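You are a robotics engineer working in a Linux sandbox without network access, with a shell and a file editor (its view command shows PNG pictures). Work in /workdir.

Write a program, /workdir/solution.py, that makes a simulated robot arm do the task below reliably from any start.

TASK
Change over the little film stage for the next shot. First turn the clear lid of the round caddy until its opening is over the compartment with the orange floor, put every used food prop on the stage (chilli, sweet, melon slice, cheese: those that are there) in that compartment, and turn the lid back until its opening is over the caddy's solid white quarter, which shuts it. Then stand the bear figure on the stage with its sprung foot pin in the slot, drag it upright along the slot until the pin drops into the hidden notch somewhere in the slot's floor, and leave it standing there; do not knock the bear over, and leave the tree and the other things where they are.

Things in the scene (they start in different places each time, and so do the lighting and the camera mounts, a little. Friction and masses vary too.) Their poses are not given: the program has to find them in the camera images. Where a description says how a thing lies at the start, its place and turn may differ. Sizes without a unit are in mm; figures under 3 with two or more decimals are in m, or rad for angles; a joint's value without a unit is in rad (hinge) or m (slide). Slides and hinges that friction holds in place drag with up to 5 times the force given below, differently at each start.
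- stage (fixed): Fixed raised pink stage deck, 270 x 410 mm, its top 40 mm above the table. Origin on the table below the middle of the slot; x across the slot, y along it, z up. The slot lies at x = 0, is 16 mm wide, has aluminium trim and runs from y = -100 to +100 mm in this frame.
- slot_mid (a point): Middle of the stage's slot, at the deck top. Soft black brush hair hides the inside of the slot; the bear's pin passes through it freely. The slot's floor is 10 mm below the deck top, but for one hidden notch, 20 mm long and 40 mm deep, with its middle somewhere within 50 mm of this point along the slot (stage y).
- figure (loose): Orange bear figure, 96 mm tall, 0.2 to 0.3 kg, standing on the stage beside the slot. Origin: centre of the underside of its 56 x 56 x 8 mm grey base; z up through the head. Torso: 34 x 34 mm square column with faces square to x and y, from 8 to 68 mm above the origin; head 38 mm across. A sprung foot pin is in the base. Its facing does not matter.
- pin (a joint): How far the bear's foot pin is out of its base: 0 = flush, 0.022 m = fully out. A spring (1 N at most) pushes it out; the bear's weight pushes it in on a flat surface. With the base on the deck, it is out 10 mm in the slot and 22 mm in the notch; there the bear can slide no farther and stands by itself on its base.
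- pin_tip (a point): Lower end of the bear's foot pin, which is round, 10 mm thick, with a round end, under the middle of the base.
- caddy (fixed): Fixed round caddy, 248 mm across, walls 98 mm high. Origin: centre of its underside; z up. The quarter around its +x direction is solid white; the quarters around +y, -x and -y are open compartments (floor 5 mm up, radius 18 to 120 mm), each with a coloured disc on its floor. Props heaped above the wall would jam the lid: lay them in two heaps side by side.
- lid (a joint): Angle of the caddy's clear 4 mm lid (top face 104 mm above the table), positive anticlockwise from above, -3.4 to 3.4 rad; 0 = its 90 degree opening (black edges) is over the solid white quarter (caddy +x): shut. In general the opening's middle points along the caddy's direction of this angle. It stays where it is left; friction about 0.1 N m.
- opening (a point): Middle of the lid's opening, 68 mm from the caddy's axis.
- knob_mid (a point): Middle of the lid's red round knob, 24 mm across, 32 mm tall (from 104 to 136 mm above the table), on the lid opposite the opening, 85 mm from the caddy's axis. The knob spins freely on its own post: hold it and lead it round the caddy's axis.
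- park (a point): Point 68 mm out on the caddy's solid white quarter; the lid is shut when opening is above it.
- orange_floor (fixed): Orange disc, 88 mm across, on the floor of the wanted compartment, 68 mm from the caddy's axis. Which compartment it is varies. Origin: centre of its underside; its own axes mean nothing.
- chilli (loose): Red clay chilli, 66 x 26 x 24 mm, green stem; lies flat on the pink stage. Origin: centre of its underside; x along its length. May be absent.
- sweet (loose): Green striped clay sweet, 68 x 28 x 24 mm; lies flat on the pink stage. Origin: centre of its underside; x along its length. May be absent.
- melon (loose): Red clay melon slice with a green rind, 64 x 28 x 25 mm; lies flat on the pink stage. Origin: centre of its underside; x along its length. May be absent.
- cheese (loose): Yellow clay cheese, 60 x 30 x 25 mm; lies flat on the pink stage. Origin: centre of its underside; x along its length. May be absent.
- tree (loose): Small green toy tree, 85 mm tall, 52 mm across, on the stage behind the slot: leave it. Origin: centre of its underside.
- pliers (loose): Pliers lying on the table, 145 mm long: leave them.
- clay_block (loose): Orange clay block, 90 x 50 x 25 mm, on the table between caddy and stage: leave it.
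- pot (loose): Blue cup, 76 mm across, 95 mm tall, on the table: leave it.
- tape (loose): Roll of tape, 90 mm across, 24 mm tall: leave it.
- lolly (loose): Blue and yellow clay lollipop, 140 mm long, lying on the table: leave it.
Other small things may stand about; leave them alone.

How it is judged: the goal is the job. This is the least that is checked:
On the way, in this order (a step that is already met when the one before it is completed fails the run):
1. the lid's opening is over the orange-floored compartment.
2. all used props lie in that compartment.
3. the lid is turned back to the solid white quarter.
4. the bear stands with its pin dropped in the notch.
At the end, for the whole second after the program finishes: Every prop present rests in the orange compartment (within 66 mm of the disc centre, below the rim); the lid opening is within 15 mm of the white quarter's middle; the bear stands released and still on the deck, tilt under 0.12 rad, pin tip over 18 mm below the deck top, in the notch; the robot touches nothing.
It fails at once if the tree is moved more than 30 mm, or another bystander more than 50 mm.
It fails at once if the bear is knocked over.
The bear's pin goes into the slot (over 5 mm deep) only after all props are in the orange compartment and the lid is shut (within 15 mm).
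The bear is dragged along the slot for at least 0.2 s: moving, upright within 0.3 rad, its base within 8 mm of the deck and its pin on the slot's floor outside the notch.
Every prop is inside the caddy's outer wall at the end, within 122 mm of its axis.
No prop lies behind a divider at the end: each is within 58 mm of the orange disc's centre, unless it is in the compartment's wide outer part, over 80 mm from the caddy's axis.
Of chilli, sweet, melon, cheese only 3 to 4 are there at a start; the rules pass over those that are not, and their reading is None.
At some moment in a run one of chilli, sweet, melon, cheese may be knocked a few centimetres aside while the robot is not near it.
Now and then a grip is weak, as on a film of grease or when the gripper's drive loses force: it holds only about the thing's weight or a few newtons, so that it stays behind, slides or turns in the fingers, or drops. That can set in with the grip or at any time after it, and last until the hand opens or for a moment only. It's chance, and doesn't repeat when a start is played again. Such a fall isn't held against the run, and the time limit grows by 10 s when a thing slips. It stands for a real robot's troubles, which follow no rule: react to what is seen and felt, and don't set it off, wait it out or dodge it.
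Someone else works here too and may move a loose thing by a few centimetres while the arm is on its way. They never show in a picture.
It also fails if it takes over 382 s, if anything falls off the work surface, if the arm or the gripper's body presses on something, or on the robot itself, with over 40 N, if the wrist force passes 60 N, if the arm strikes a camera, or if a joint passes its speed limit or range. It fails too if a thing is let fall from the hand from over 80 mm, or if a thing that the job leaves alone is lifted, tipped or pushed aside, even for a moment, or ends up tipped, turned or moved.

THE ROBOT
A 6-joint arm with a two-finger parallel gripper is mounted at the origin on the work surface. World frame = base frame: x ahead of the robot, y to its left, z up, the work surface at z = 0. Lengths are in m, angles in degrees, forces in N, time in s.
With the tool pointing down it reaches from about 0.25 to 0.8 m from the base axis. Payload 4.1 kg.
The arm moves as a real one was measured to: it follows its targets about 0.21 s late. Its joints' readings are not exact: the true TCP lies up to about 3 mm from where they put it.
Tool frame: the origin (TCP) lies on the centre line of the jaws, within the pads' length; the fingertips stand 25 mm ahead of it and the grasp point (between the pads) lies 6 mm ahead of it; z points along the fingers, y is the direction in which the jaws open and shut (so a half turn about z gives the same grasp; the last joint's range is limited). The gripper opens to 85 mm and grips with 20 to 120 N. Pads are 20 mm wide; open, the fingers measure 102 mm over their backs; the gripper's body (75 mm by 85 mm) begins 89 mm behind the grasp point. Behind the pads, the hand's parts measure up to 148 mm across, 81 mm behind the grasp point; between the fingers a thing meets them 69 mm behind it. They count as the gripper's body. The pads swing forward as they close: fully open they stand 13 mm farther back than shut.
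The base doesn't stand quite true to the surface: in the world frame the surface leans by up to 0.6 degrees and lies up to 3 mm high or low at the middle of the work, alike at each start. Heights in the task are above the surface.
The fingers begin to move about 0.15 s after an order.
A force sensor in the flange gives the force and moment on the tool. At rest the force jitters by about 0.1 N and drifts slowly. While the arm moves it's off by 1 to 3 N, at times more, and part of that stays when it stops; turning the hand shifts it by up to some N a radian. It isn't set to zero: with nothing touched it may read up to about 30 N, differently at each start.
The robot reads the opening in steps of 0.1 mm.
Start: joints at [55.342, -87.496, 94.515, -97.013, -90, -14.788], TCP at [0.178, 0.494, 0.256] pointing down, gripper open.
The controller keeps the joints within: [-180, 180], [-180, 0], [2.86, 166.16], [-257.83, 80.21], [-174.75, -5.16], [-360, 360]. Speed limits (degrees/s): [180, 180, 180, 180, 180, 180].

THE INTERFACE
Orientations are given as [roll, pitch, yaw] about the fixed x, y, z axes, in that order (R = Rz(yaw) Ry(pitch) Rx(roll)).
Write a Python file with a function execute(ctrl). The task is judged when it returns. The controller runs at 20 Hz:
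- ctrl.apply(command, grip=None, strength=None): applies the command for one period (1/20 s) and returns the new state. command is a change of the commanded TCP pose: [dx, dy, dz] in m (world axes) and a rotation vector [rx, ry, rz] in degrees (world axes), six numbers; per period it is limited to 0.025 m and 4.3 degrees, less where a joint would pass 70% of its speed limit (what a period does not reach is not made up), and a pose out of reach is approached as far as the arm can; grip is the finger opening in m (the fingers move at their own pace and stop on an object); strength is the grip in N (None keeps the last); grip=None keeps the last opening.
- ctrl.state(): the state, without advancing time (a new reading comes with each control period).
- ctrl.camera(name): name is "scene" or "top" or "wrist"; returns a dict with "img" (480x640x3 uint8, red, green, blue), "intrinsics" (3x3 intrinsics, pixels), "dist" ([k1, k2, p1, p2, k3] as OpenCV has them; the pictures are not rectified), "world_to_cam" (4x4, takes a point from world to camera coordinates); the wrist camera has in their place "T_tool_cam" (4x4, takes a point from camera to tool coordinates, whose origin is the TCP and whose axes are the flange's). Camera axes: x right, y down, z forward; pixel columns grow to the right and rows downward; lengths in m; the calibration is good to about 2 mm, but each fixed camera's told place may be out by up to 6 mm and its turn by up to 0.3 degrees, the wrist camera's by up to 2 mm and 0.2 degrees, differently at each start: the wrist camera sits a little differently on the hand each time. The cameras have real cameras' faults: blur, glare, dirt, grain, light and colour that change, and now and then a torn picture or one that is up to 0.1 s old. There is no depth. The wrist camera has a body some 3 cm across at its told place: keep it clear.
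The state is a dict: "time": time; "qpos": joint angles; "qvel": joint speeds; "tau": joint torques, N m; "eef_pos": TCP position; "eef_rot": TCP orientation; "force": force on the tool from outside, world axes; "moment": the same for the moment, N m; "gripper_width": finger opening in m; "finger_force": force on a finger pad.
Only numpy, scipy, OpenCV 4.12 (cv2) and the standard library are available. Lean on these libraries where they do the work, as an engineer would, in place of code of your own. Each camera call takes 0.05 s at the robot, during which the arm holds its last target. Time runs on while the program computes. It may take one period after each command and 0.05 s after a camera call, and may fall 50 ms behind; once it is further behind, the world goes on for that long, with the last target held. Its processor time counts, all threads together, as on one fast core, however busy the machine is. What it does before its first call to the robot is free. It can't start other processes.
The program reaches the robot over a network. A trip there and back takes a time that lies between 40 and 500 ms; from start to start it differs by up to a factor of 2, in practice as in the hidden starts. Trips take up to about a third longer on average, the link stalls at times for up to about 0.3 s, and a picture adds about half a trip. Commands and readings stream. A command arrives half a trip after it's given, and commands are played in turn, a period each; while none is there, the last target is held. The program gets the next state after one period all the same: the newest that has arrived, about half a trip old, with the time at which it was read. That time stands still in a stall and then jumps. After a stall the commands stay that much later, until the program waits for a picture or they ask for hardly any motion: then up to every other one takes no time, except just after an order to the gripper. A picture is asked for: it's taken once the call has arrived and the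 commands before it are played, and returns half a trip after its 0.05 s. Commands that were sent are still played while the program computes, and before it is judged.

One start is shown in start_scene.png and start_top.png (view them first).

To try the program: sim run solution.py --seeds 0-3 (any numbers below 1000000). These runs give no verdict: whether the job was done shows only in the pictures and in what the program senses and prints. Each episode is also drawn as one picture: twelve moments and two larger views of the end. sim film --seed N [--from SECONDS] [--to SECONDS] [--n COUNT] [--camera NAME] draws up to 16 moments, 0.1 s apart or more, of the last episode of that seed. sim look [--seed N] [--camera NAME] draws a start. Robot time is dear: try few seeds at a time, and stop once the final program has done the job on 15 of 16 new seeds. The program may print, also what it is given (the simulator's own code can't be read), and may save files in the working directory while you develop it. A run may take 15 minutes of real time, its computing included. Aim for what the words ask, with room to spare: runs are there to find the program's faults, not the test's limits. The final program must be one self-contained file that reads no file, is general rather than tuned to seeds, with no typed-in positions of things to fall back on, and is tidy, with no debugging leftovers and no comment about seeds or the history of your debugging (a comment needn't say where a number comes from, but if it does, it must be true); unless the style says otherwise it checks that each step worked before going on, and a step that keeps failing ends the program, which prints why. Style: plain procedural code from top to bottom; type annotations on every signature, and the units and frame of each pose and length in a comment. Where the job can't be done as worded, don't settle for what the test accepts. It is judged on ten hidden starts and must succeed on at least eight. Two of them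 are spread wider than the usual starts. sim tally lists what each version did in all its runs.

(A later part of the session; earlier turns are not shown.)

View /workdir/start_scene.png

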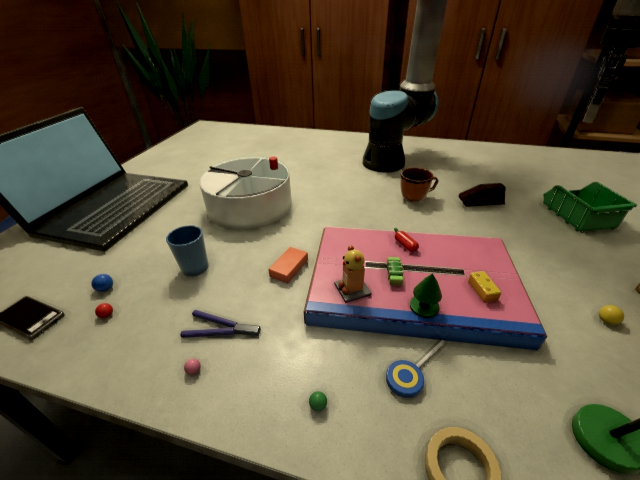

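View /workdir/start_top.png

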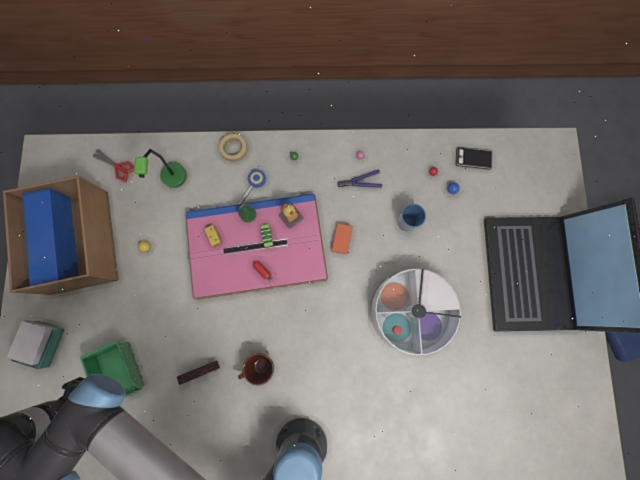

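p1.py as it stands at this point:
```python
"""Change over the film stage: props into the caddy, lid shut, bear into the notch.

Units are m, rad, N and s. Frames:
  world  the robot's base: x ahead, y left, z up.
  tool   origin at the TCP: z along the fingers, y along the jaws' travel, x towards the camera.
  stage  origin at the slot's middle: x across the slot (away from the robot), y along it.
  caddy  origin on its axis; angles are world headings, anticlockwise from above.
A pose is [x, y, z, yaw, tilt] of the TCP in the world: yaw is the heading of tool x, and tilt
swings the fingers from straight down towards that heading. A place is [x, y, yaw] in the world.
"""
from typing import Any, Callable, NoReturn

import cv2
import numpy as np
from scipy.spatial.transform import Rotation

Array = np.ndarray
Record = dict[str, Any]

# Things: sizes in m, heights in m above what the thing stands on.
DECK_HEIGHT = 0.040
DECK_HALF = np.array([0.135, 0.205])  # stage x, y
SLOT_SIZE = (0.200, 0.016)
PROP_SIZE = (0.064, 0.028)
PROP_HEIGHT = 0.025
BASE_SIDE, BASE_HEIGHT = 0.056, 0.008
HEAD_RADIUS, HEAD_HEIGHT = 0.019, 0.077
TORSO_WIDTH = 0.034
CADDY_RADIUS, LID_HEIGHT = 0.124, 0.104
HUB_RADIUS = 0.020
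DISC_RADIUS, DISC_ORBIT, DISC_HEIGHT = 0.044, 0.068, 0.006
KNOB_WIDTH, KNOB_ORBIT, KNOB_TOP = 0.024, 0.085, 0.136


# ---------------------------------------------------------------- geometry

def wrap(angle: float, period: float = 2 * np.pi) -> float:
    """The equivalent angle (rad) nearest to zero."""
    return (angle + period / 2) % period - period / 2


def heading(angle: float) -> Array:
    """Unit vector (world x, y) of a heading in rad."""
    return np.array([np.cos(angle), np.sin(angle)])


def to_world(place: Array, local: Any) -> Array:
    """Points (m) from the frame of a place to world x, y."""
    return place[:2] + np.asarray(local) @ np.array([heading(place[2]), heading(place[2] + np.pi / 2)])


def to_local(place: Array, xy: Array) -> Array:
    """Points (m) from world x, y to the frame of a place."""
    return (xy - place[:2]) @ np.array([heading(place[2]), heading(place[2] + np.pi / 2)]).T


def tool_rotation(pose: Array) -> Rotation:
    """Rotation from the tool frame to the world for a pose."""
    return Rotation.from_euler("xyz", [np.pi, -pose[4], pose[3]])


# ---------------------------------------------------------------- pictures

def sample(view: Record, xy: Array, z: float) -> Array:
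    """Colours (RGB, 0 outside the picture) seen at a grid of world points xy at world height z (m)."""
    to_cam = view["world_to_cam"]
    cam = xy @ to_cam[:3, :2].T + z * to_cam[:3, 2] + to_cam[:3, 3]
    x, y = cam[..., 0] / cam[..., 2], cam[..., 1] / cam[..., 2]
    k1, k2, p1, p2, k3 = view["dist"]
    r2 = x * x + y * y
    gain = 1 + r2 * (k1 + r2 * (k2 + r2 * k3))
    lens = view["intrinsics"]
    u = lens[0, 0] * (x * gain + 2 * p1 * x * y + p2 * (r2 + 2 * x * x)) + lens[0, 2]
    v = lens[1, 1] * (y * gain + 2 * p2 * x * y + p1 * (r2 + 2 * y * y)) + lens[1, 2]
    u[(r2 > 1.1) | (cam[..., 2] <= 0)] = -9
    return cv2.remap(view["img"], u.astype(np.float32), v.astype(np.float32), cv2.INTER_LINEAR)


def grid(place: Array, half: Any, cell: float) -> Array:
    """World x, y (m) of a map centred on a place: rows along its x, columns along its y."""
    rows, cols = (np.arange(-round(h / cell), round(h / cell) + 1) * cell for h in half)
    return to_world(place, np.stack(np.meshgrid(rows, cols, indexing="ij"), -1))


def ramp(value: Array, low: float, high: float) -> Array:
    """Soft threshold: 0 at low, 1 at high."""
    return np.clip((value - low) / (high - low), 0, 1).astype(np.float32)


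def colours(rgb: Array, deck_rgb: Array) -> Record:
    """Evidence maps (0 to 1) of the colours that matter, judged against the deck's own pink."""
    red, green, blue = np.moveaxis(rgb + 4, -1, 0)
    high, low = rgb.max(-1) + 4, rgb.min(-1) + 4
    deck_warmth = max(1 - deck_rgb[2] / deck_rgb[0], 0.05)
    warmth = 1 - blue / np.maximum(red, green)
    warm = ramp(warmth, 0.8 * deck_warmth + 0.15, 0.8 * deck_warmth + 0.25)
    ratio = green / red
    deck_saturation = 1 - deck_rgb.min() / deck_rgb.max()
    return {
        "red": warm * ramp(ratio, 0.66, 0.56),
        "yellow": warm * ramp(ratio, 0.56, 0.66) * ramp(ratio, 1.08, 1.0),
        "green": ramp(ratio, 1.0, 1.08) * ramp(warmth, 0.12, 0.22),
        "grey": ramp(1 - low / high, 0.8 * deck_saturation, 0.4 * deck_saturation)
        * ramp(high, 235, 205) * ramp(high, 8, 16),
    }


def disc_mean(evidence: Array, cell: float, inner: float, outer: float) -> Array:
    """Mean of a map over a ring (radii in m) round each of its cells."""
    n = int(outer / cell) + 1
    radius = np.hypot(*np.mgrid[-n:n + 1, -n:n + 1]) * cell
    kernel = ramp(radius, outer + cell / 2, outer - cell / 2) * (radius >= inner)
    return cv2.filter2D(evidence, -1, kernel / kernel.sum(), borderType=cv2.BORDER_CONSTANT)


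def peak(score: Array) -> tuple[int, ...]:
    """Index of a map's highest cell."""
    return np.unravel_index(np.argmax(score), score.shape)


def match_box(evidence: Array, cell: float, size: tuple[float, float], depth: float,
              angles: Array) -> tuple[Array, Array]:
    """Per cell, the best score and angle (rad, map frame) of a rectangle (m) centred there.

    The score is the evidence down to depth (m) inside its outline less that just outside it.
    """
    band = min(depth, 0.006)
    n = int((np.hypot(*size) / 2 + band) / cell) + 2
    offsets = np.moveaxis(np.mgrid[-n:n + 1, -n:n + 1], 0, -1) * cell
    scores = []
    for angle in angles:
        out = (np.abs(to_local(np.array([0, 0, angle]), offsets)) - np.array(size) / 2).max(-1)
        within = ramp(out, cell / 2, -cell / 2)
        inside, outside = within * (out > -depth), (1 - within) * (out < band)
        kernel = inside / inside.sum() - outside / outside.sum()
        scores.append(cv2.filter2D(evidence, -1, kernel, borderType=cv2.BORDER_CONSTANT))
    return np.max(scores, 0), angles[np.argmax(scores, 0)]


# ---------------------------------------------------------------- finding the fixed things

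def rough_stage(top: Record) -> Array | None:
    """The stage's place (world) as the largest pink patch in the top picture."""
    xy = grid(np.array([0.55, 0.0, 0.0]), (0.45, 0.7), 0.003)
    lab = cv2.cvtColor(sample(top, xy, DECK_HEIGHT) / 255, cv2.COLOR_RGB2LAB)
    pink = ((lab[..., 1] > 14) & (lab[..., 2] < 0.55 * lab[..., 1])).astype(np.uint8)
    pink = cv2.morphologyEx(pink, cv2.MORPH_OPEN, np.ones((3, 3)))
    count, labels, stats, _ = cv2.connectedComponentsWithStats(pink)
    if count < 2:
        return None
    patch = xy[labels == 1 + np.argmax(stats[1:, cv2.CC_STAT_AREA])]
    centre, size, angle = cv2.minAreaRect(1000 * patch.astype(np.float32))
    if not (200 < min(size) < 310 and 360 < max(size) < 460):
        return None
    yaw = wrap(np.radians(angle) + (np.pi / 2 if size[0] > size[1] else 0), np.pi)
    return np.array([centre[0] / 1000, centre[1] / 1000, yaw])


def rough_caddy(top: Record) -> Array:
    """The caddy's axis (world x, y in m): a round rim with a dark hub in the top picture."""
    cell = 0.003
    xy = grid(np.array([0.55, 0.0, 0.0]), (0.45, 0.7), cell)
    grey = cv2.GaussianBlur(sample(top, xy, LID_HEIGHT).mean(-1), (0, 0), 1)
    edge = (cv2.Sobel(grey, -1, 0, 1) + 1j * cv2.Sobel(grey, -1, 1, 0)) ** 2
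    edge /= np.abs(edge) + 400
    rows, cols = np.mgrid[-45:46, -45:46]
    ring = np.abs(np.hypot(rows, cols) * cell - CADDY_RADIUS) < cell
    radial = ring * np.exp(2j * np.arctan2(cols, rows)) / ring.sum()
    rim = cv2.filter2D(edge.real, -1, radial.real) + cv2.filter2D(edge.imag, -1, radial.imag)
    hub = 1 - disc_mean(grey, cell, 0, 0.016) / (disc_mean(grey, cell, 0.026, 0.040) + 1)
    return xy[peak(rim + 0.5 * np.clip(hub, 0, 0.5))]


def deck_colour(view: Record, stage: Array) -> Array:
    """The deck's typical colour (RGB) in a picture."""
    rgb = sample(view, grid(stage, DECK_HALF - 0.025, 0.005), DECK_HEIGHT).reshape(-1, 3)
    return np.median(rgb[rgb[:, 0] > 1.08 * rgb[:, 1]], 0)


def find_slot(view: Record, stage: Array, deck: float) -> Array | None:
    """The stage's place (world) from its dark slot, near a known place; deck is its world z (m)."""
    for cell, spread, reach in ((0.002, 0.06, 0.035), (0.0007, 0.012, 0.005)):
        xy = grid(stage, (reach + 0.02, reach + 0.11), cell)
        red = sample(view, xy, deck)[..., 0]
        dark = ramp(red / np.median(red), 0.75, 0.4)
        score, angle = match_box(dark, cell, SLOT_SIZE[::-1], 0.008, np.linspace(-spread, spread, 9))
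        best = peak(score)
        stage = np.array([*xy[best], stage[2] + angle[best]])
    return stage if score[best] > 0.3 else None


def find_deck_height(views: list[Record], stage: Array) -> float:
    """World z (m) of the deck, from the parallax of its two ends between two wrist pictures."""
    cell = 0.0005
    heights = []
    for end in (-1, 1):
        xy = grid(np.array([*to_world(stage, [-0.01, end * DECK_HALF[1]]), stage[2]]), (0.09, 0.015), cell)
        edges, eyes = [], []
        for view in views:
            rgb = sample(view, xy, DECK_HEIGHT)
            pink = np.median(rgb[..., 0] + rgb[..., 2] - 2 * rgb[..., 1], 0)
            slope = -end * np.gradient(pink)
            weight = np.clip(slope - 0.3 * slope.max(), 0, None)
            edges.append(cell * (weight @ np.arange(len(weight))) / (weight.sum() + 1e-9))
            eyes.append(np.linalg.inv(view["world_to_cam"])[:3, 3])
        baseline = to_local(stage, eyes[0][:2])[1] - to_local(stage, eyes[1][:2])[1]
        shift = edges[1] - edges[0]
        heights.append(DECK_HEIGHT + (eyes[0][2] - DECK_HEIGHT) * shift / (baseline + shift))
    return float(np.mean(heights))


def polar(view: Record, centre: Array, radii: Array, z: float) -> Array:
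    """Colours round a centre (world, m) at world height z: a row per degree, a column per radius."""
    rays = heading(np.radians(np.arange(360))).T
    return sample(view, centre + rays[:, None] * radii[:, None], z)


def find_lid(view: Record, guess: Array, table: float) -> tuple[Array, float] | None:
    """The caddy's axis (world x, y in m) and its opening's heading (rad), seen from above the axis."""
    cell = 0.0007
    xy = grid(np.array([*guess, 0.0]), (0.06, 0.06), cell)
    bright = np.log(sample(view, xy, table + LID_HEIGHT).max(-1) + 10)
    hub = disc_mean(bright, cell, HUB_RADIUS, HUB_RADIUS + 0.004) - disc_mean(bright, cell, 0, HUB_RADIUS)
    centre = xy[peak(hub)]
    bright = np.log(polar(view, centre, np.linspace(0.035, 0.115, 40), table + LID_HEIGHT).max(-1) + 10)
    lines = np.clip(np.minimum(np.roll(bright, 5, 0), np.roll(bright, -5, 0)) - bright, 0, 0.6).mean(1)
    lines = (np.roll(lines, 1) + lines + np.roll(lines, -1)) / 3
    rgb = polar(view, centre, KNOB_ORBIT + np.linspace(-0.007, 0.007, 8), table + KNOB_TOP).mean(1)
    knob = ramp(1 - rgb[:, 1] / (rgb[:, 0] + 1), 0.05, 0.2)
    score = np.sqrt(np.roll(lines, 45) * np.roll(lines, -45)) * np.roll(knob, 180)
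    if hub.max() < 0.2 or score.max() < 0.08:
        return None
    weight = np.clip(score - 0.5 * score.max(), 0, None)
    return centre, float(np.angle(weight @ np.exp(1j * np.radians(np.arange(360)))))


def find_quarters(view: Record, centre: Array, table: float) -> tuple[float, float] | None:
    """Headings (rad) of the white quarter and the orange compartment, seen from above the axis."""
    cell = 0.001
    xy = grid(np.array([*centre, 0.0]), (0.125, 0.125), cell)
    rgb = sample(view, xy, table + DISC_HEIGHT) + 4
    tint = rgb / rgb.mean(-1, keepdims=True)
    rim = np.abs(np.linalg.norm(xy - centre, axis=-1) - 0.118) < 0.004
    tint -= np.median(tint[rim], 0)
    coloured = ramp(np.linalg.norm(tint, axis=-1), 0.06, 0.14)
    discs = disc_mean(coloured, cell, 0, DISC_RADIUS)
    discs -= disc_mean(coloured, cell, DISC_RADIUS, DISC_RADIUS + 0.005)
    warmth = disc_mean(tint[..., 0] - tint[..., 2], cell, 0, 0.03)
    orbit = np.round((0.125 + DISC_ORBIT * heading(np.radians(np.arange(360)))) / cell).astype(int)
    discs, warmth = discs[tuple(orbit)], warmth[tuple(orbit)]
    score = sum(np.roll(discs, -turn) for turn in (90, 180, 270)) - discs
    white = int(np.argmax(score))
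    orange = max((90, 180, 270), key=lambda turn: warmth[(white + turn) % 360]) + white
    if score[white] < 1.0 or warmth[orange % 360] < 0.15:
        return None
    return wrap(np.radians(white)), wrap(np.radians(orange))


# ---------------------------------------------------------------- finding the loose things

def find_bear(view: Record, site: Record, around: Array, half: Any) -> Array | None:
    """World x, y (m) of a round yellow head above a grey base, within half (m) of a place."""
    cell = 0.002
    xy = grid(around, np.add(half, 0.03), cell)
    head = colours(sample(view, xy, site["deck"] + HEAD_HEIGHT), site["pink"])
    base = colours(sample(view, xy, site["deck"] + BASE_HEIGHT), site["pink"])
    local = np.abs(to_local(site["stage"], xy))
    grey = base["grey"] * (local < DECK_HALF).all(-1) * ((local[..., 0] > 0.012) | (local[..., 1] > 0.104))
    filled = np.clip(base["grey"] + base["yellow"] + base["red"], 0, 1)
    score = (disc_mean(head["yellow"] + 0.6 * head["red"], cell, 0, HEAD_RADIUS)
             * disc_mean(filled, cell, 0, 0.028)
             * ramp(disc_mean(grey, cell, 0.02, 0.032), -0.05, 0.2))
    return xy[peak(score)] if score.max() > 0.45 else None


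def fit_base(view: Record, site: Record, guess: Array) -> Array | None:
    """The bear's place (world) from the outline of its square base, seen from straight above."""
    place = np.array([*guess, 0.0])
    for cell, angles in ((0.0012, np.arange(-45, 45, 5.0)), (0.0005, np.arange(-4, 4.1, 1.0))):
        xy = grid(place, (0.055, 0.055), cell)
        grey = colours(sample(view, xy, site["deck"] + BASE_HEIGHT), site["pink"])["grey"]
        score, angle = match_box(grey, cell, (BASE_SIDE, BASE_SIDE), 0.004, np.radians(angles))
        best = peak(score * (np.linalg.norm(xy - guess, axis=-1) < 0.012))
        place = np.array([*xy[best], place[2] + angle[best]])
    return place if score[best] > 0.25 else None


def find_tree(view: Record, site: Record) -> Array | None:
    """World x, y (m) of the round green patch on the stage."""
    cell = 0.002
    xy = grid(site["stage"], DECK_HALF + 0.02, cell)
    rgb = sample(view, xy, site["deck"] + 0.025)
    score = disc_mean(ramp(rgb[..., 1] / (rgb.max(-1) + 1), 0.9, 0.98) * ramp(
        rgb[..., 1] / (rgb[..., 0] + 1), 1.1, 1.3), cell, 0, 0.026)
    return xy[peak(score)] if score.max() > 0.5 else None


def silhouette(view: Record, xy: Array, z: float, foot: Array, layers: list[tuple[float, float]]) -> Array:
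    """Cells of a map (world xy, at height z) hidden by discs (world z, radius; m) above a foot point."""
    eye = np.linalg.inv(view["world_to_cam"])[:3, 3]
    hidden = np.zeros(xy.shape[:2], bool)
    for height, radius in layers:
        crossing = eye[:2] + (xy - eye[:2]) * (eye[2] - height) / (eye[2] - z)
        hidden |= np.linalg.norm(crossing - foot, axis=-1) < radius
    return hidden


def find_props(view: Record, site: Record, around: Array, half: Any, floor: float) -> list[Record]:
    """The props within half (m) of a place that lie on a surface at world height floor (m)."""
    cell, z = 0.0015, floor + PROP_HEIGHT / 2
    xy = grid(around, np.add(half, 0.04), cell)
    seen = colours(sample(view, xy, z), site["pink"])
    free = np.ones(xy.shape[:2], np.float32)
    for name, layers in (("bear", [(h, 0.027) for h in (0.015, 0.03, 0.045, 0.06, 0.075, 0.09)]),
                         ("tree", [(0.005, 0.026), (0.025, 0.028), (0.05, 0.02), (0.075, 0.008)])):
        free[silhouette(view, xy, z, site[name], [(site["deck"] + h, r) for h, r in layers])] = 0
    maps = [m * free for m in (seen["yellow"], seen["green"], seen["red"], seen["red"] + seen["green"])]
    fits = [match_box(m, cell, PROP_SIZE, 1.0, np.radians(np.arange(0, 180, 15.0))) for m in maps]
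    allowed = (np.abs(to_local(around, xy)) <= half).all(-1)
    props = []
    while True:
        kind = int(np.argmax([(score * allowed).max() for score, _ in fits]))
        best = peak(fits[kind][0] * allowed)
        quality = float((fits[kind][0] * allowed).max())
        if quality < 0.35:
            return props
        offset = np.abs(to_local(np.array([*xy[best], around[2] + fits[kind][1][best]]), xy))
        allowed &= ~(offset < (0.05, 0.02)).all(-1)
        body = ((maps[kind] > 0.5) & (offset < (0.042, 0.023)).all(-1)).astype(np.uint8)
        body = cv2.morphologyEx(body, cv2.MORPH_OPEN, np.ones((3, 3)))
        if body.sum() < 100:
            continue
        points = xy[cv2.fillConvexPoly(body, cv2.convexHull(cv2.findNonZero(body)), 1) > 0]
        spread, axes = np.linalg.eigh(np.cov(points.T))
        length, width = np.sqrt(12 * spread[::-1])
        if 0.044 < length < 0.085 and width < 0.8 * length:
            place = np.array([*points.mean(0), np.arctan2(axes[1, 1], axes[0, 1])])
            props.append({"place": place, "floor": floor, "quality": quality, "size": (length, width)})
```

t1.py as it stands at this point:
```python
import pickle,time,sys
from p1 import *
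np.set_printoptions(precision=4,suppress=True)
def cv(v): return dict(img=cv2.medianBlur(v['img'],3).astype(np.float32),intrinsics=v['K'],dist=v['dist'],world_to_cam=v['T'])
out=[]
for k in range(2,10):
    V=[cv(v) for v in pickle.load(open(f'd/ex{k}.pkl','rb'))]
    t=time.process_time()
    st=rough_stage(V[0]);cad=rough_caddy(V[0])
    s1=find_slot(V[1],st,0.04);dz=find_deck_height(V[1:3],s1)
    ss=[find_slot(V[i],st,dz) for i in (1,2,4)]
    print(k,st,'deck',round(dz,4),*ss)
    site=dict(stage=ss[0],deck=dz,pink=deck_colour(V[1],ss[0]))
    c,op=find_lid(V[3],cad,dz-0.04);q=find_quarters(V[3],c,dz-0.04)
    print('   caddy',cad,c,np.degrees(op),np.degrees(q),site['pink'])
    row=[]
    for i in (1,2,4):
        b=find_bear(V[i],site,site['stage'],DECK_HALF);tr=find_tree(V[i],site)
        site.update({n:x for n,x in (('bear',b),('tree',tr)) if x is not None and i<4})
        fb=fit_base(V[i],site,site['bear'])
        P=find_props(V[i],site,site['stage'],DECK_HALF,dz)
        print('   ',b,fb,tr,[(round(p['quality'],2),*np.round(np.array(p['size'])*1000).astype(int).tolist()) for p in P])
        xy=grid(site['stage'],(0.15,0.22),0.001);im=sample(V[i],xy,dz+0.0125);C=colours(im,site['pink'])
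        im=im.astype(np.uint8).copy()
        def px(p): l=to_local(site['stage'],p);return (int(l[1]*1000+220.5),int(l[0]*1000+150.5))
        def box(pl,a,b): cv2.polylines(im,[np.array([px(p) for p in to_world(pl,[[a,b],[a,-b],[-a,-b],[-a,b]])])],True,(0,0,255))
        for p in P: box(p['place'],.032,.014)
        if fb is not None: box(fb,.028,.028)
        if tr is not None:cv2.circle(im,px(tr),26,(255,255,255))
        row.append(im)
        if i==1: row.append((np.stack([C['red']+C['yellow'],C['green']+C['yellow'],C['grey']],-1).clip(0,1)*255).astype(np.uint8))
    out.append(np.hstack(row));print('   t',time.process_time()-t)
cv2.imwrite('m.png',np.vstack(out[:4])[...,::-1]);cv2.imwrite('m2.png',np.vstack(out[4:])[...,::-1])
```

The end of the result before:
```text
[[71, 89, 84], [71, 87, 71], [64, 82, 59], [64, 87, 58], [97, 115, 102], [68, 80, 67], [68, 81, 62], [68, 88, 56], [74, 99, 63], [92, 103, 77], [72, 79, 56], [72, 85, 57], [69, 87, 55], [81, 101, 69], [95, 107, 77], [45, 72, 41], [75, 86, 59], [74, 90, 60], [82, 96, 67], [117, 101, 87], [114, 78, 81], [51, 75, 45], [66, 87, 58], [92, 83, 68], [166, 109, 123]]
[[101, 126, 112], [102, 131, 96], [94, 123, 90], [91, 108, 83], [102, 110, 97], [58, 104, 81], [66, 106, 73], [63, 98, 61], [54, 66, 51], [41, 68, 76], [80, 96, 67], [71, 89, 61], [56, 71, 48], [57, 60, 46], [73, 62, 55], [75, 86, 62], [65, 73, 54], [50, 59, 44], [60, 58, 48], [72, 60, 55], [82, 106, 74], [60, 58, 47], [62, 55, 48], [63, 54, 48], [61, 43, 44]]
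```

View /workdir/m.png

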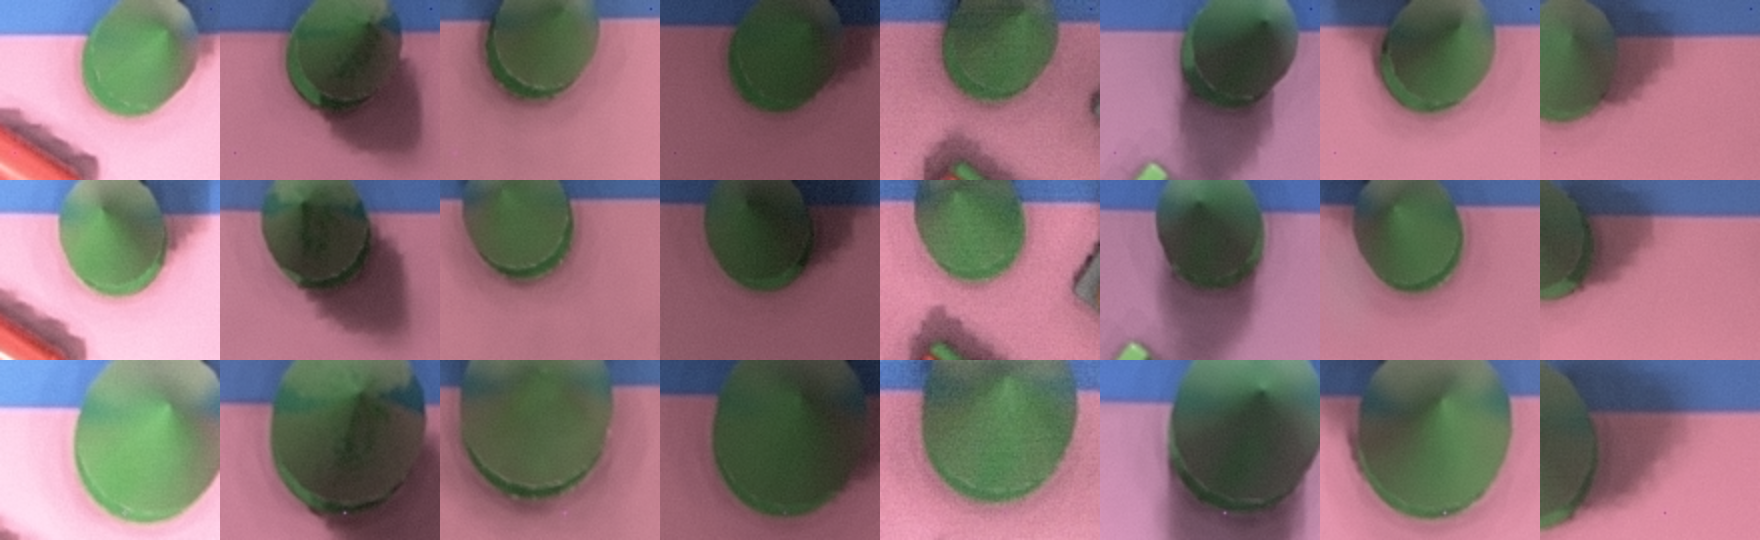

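```bash
cd /workdir; python3 - <<'E'
import re
s=open('p1.py').read()
a=s.index('def find_deck_height');b=s.index('def polar')
s=s[:a]+s[b:]
a=s.index('def find_tree');b=s.index('def silhouette')
s=s[:a]+'''def find_tree(view: Record, site: Record) -> Array | None:
    """World x, y (m) of the round dark green patch behind the slot; its gloss greys it in part."""
    cell = 0.002
    xy = grid(site["stage"], DECK_HALF + 0.03, cell)
    rgb = sample(view, xy, site["deck"] + 0.025) + 4
    greenness = 2 * rgb[..., 1] / (rgb[..., 0] + rgb[..., 2])
    dark = ramp(rgb[..., 0] / deck_colour(view, site["stage"])[0], 0.7, 0.55) * (rgb[..., 1] > 4)
    foliage = dark * ramp(greenness, 0.88, 1.0) * (to_local(site["stage"], xy)[..., 0] > 0.015)
    score = disc_mean(foliage, cell, 0.012, 0.025) * ramp(
        disc_mean(ramp(greenness, 1.05, 1.2), cell, 0, 0.025), 0.05, 0.25)
    return xy[peak(score)] if score.max() > 0.55 else None


'''+s[b:]
open('p1.py','w').write(s)
t=open('t1.py').read().replace("dz=find_deck_height(V[1:3],s1)","dz=0.0355")
open('t1.py','w').write(t)
E
python3 t1.py
```

```text
2 [ 0.5313  0.2101 -0.1107] deck 0.0355 [ 0.5362  0.2109 -0.1017] [ 0.5362  0.2109 -0.0927] [ 0.5361  0.2103 -0.1017]
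   caddy [ 0.409 -0.243] [ 0.4083 -0.2444] 61.45121185552033 [ 36. -54.] [253.     199.9951 223.9023]
    [0.5775 0.084 ] [ 0.5775  0.084  -0.3665] [0.6388 0.1923] [(0.79, 62, 27), (0.78, 66, 29), (0.67, 62, 34), (0.47, 61, 19)]
    [0.5775 0.084 ] [ 0.5775  0.0828 -0.3665] [0.6382 0.1864] [(0.74, 66, 27), (0.72, 62, 32), (0.71, 63, 28), (0.4, 63, 19)]
    [0.5753 0.0822] [ 0.5773  0.0835 -0.3665] [0.6406 0.1902] [(0.73, 67, 29), (0.71, 60, 27), (0.53, 59, 28), (0.44, 63, 19)]
   t 1.7241462699999999
3 [0.5417 0.2138 0.04  ] deck 0.0355 [0.5387 0.2204 0.037 ] [0.5394 0.2197 0.037 ] [0.5394 0.2197 0.037 ]
   caddy [ 0.559 -0.291] [ 0.5639 -0.2938] 73.98691875745097 [ 48. -42.] [181.0283 116.0591 135.    ]
    [0.5077 0.2473] [0.5089 0.2473 0.576 ] [0.6448 0.2203] [(0.86, 65, 27), (0.8, 67, 29), (0.79, 62, 32), (0.76, 66, 23)]
    [0.5098 0.2454] [0.5092 0.2469 0.576 ] [0.645  0.2143] [(0.87, 62, 27), (0.79, 67, 27), (0.77, 66, 26), (0.74, 65, 33)]
    [0.5117 0.2474] [0.509  0.2468 0.5585] [0.6449 0.2183] [(0.86, 65, 27), (0.78, 67, 29), (0.77, 66, 29), (0.72, 65, 33)]
   t 1.459357519
4 [ 0.5312  0.2395 -0.0867] deck 0.0355 [ 0.5402  0.2428 -0.0897] [ 0.5406  0.2407 -0.0837] [ 0.5407  0.242  -0.0837]
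   caddy [ 0.526 -0.174] [ 0.5337 -0.1768] 54.92664600351551 [ 36. -54.] [189.     124.4004 136.0508]
    [0.4652 0.123 ] [ 0.4664  0.1223 -0.733 ] [0.6443 0.2394] [(0.79, 61, 32), (0.78, 66, 26), (0.74, 65, 29)]
    [0.467  0.1208] [ 0.4658  0.1208 -0.7505] [0.6438 0.2335] [(0.8, 67, 26), (0.78, 63, 33), (0.77, 64, 29)]
    None [ 0.4666  0.1229 -0.7505] [0.6441 0.2374] [(0.83, 63, 31), (0.77, 67, 26), (0.77, 66, 28)]
   t 1.5072686100000001
5 [0.55   0.2085 0.    ] deck 0.0355 [ 0.5507  0.2118 -0.015 ] [ 0.5511  0.2093 -0.012 ] [ 0.5512  0.215  -0.018 ]
   caddy [ 0.511 -0.24 ] [ 0.5145 -0.2428] 7.689705726335316 [ 39. -51.] [135.3516  86.      98.7461]
    [0.4881 0.3047] [0.4851 0.3051 0.2094] [0.6526 0.2083] [(0.83, 62, 28), (0.76, 63, 28), (0.72, 70, 26)]
    [0.4861 0.3048] [0.4859 0.3041 0.2269] [0.6526 0.2023] [(0.83, 62, 28), (0.74, 62, 28), (0.74, 69, 27)]
    None [0.4858 0.3045 0.2269] [0.6526 0.2063] [(0.84, 62, 28), (0.73, 70, 27), (0.69, 63, 28)]
   t 1.4009346889999996
6 [ 0.4275  0.2295 -0.0588] deck 0.0355 [ 0.4356  0.231  -0.0708] [ 0.4357  0.2323 -0.0678] [ 0.4356  0.231  -0.0708]
   caddy [ 0.574 -0.249] [ 0.5726 -0.2504] -47.65244206818287 [-23. 157.] [180.1094 120.4688 134.6875]
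    [0.5132 0.1373] [ 0.5131  0.138  -0.6807] [0.5395 0.2256] [(0.7, 65, 29), (0.7, 65, 24), (0.63, 59, 36)]
    [0.5132 0.1373] [ 0.514   0.1376 -0.6807] [0.5412 0.2215] [(0.74, 62, 34), (0.71, 64, 29)]
    [0.5132 0.1373] [ 0.5136  0.1382 -0.6807] [0.5414 0.2235] [(0.73, 66, 28), (0.71, 63, 26), (0.64, 60, 37)]
   t 1.3112605200000003
7 [0.5433 0.2135 0.1974] deck 0.0355 [0.5487 0.2173 0.1854] [0.5485 0.2179 0.1884] [0.5485 0.2179 0.1884]
   caddy [ 0.502 -0.252] [ 0.502  -0.2541] -45.98865462067646 [-77. 103.] [178.3052 124.9424 154.8223]
    [0.4722 0.3535] [ 0.471   0.3542 -0.1047] [0.6524 0.2286] [(0.89, 62, 27), (0.81, 66, 25), (0.77, 61, 33), (0.71, 69, 26)]
    [0.4722 0.3535] [ 0.4711  0.354  -0.1047] [0.6531 0.2247] [(0.89, 62, 27), (0.75, 68, 28), (0.75, 62, 30), (0.68, 62, 35)]
    [0.4699 0.3551] [ 0.4715  0.3547 -0.1047] [0.6547 0.227 ] [(0.89, 63, 27), (0.74, 69, 28), (0.72, 62, 34)]
   t 1.3235715399999997
8 [0.5579 0.1664 0.1377] deck 0.0355 [0.5621 0.1703 0.1347] [0.5627 0.1704 0.1407] [0.5626 0.1711 0.1407]
   caddy [ 0.448 -0.333] [ 0.4487 -0.3344] 13.849642758195404 [ 42. -48.] [206.     134.0176 154.0205]
    [0.4869 0.1742] [ 0.4845  0.173  -0.576 ] [0.6632 0.184 ] [(0.82, 62, 32), (0.81, 63, 27), (0.79, 66, 27)]
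    [0.4872 0.1722] [ 0.4846  0.1729 -0.5411] [0.6637 0.18  ] [(0.82, 64, 27), (0.78, 67, 26), (0.66, 64, 35)]
    [0.4869 0.1742] [ 0.4848  0.1734 -0.5585] [0.6654 0.1823] [(0.79, 65, 26), (0.76, 67, 27), (0.65, 63, 37)]
   t 1.3947569590000004
9 [0.4956 0.1269 0.2111] deck 0.0355 [0.4921 0.1494 0.2081] [0.4929 0.1488 0.2081] [0.4922 0.1494 0.2141]
   caddy [ 0.565 -0.252] [ 0.5629 -0.2555] -38.74264934903725 [ -9. 171.] [204.2373 131.     148.5967]
    [0.6148 0.0138] [0.6148 0.0145 0.0698] [0.5918 0.1806] [(0.81, 62, 29), (0.77, 66, 25), (0.72, 66, 32)]
    [0.6148 0.0138] [0.6155 0.0137 0.0698] [0.5926 0.1767] [(0.81, 61, 26), (0.77, 66, 26), (0.73, 63, 33)]
    [0.6148 0.0138] [0.6143 0.0149 0.0524] [0.5922 0.1787] [(0.74, 54, 29), (0.71, 67, 26), (0.7, 66, 30)]
   t 1.50594186
```

View /workdir/m.png

View /workdir/m2.png

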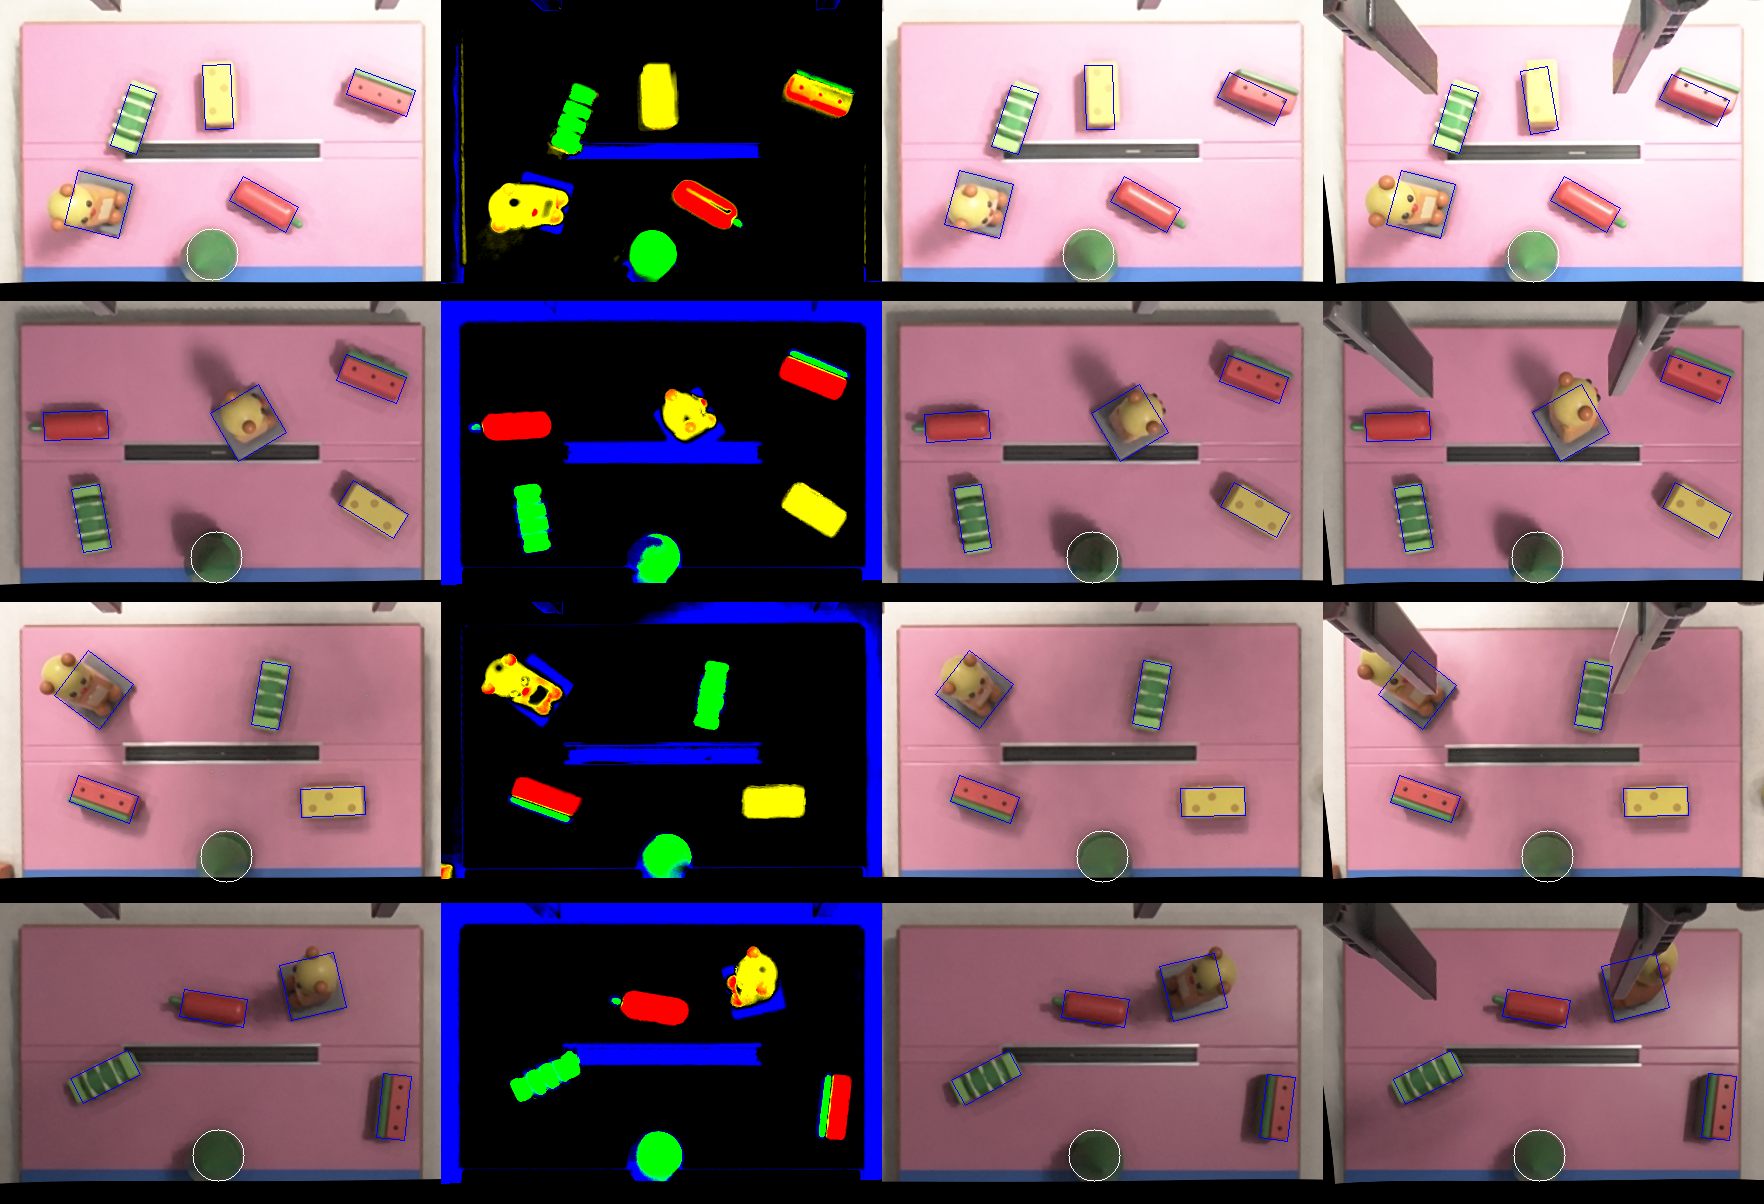

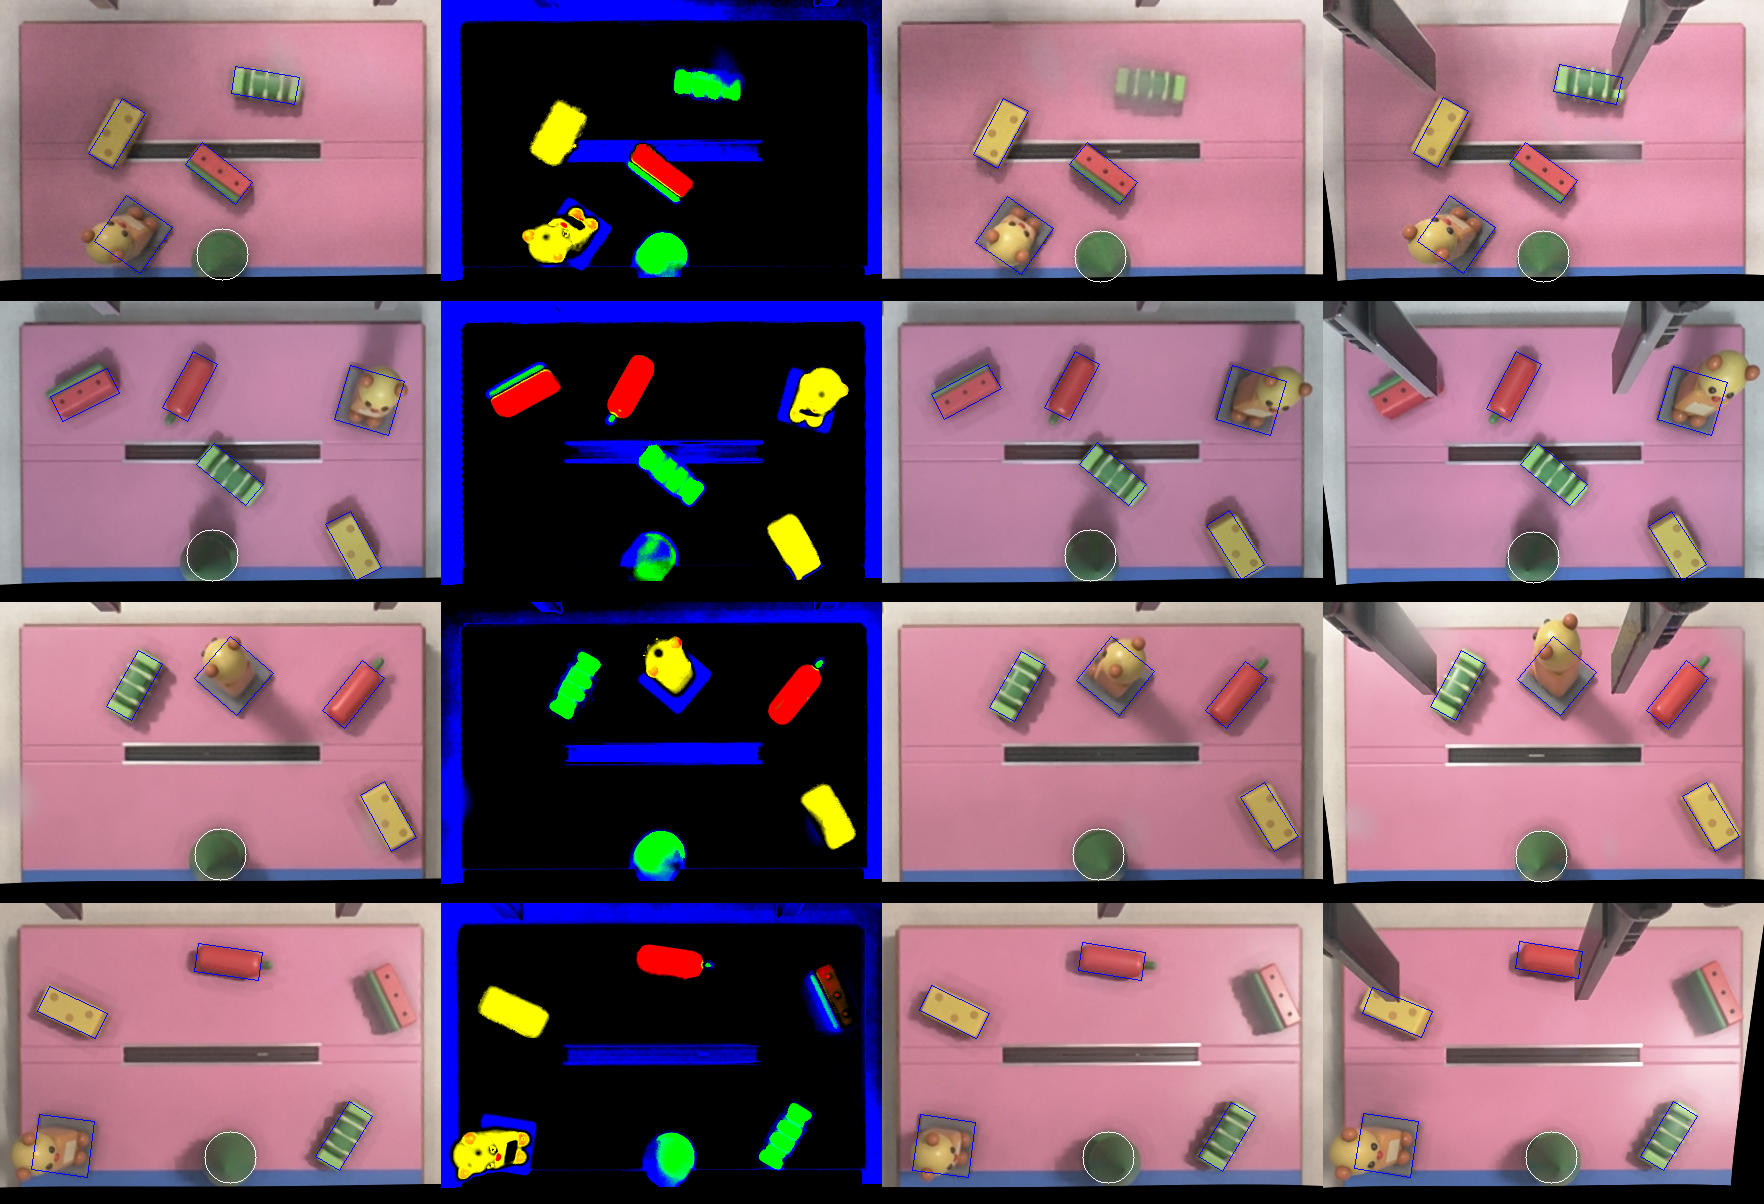

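```bash
cd /workdir; cat > t2.py <<'E'
import pickle
from p1 import *
def cv(v): return dict(img=cv2.medianBlur(v['img'],3).astype(np.float32),intrinsics=v['K'],dist=v['dist'],world_to_cam=v['T'])
out=[]
for k,i in ((2,1),(2,4),(4,1),(6,2),(7,1),(9,1),(9,4),(5,1)):
    V=[cv(v) for v in pickle.load(open(f'd/ex{k}.pkl','rb'))]
    st=find_slot(V[1],rough_stage(V[0]),0.0355);pink=deck_colour(V[i],st)
    rgb=sample(V[i],grid(st,(0.15,0.22),0.001),0.048)
    W=np.array([1,np.exp(2j*np.pi/3),np.exp(-2j*np.pi/3)])
    d=pink@W;c=(rgb@W)/(d/abs(d));print(k,i,np.degrees(np.angle(d)),abs(d)/pink.max())
    h=np.degrees(np.angle(c));sat=abs(c)/(rgb.max(-1)+5)/(abs(d)/pink.max())
    cm=lambda x,a,b:cv2.applyColorMap((ramp(x,a,b)*255).astype(np.uint8),cv2.COLORMAP_TURBO)
    out.append(np.hstack([rgb[...,::-1].astype(np.uint8),cm(h,-10,40),cm(sat,0,2),cm(c.imag/(rgb.max(-1)+5),-0.05,0.2)]))
cv2.imwrite('m.png',cv2.resize(np.vstack(out),None,fx=.8,fy=.8,interpolation=cv2.INTER_AREA))
E
python3 t2.py
```

View /workdir/m.png

```text
2 1 -26.76415761056773 0.18172679184348878
2 4 -27.57883725049691 0.14598176117763223
4 1 -9.740760817996872 0.315524541220732
6 2 -15.243578334040425 0.3114262227566097
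7 1 -33.959186270519744 0.25980225845022753
9 1 -13.305427857051782 0.32421308632539797
9 4 -13.72892786430357 0.32103881939195517
5 1 -14.404294416660209 0.3278382197673666
```

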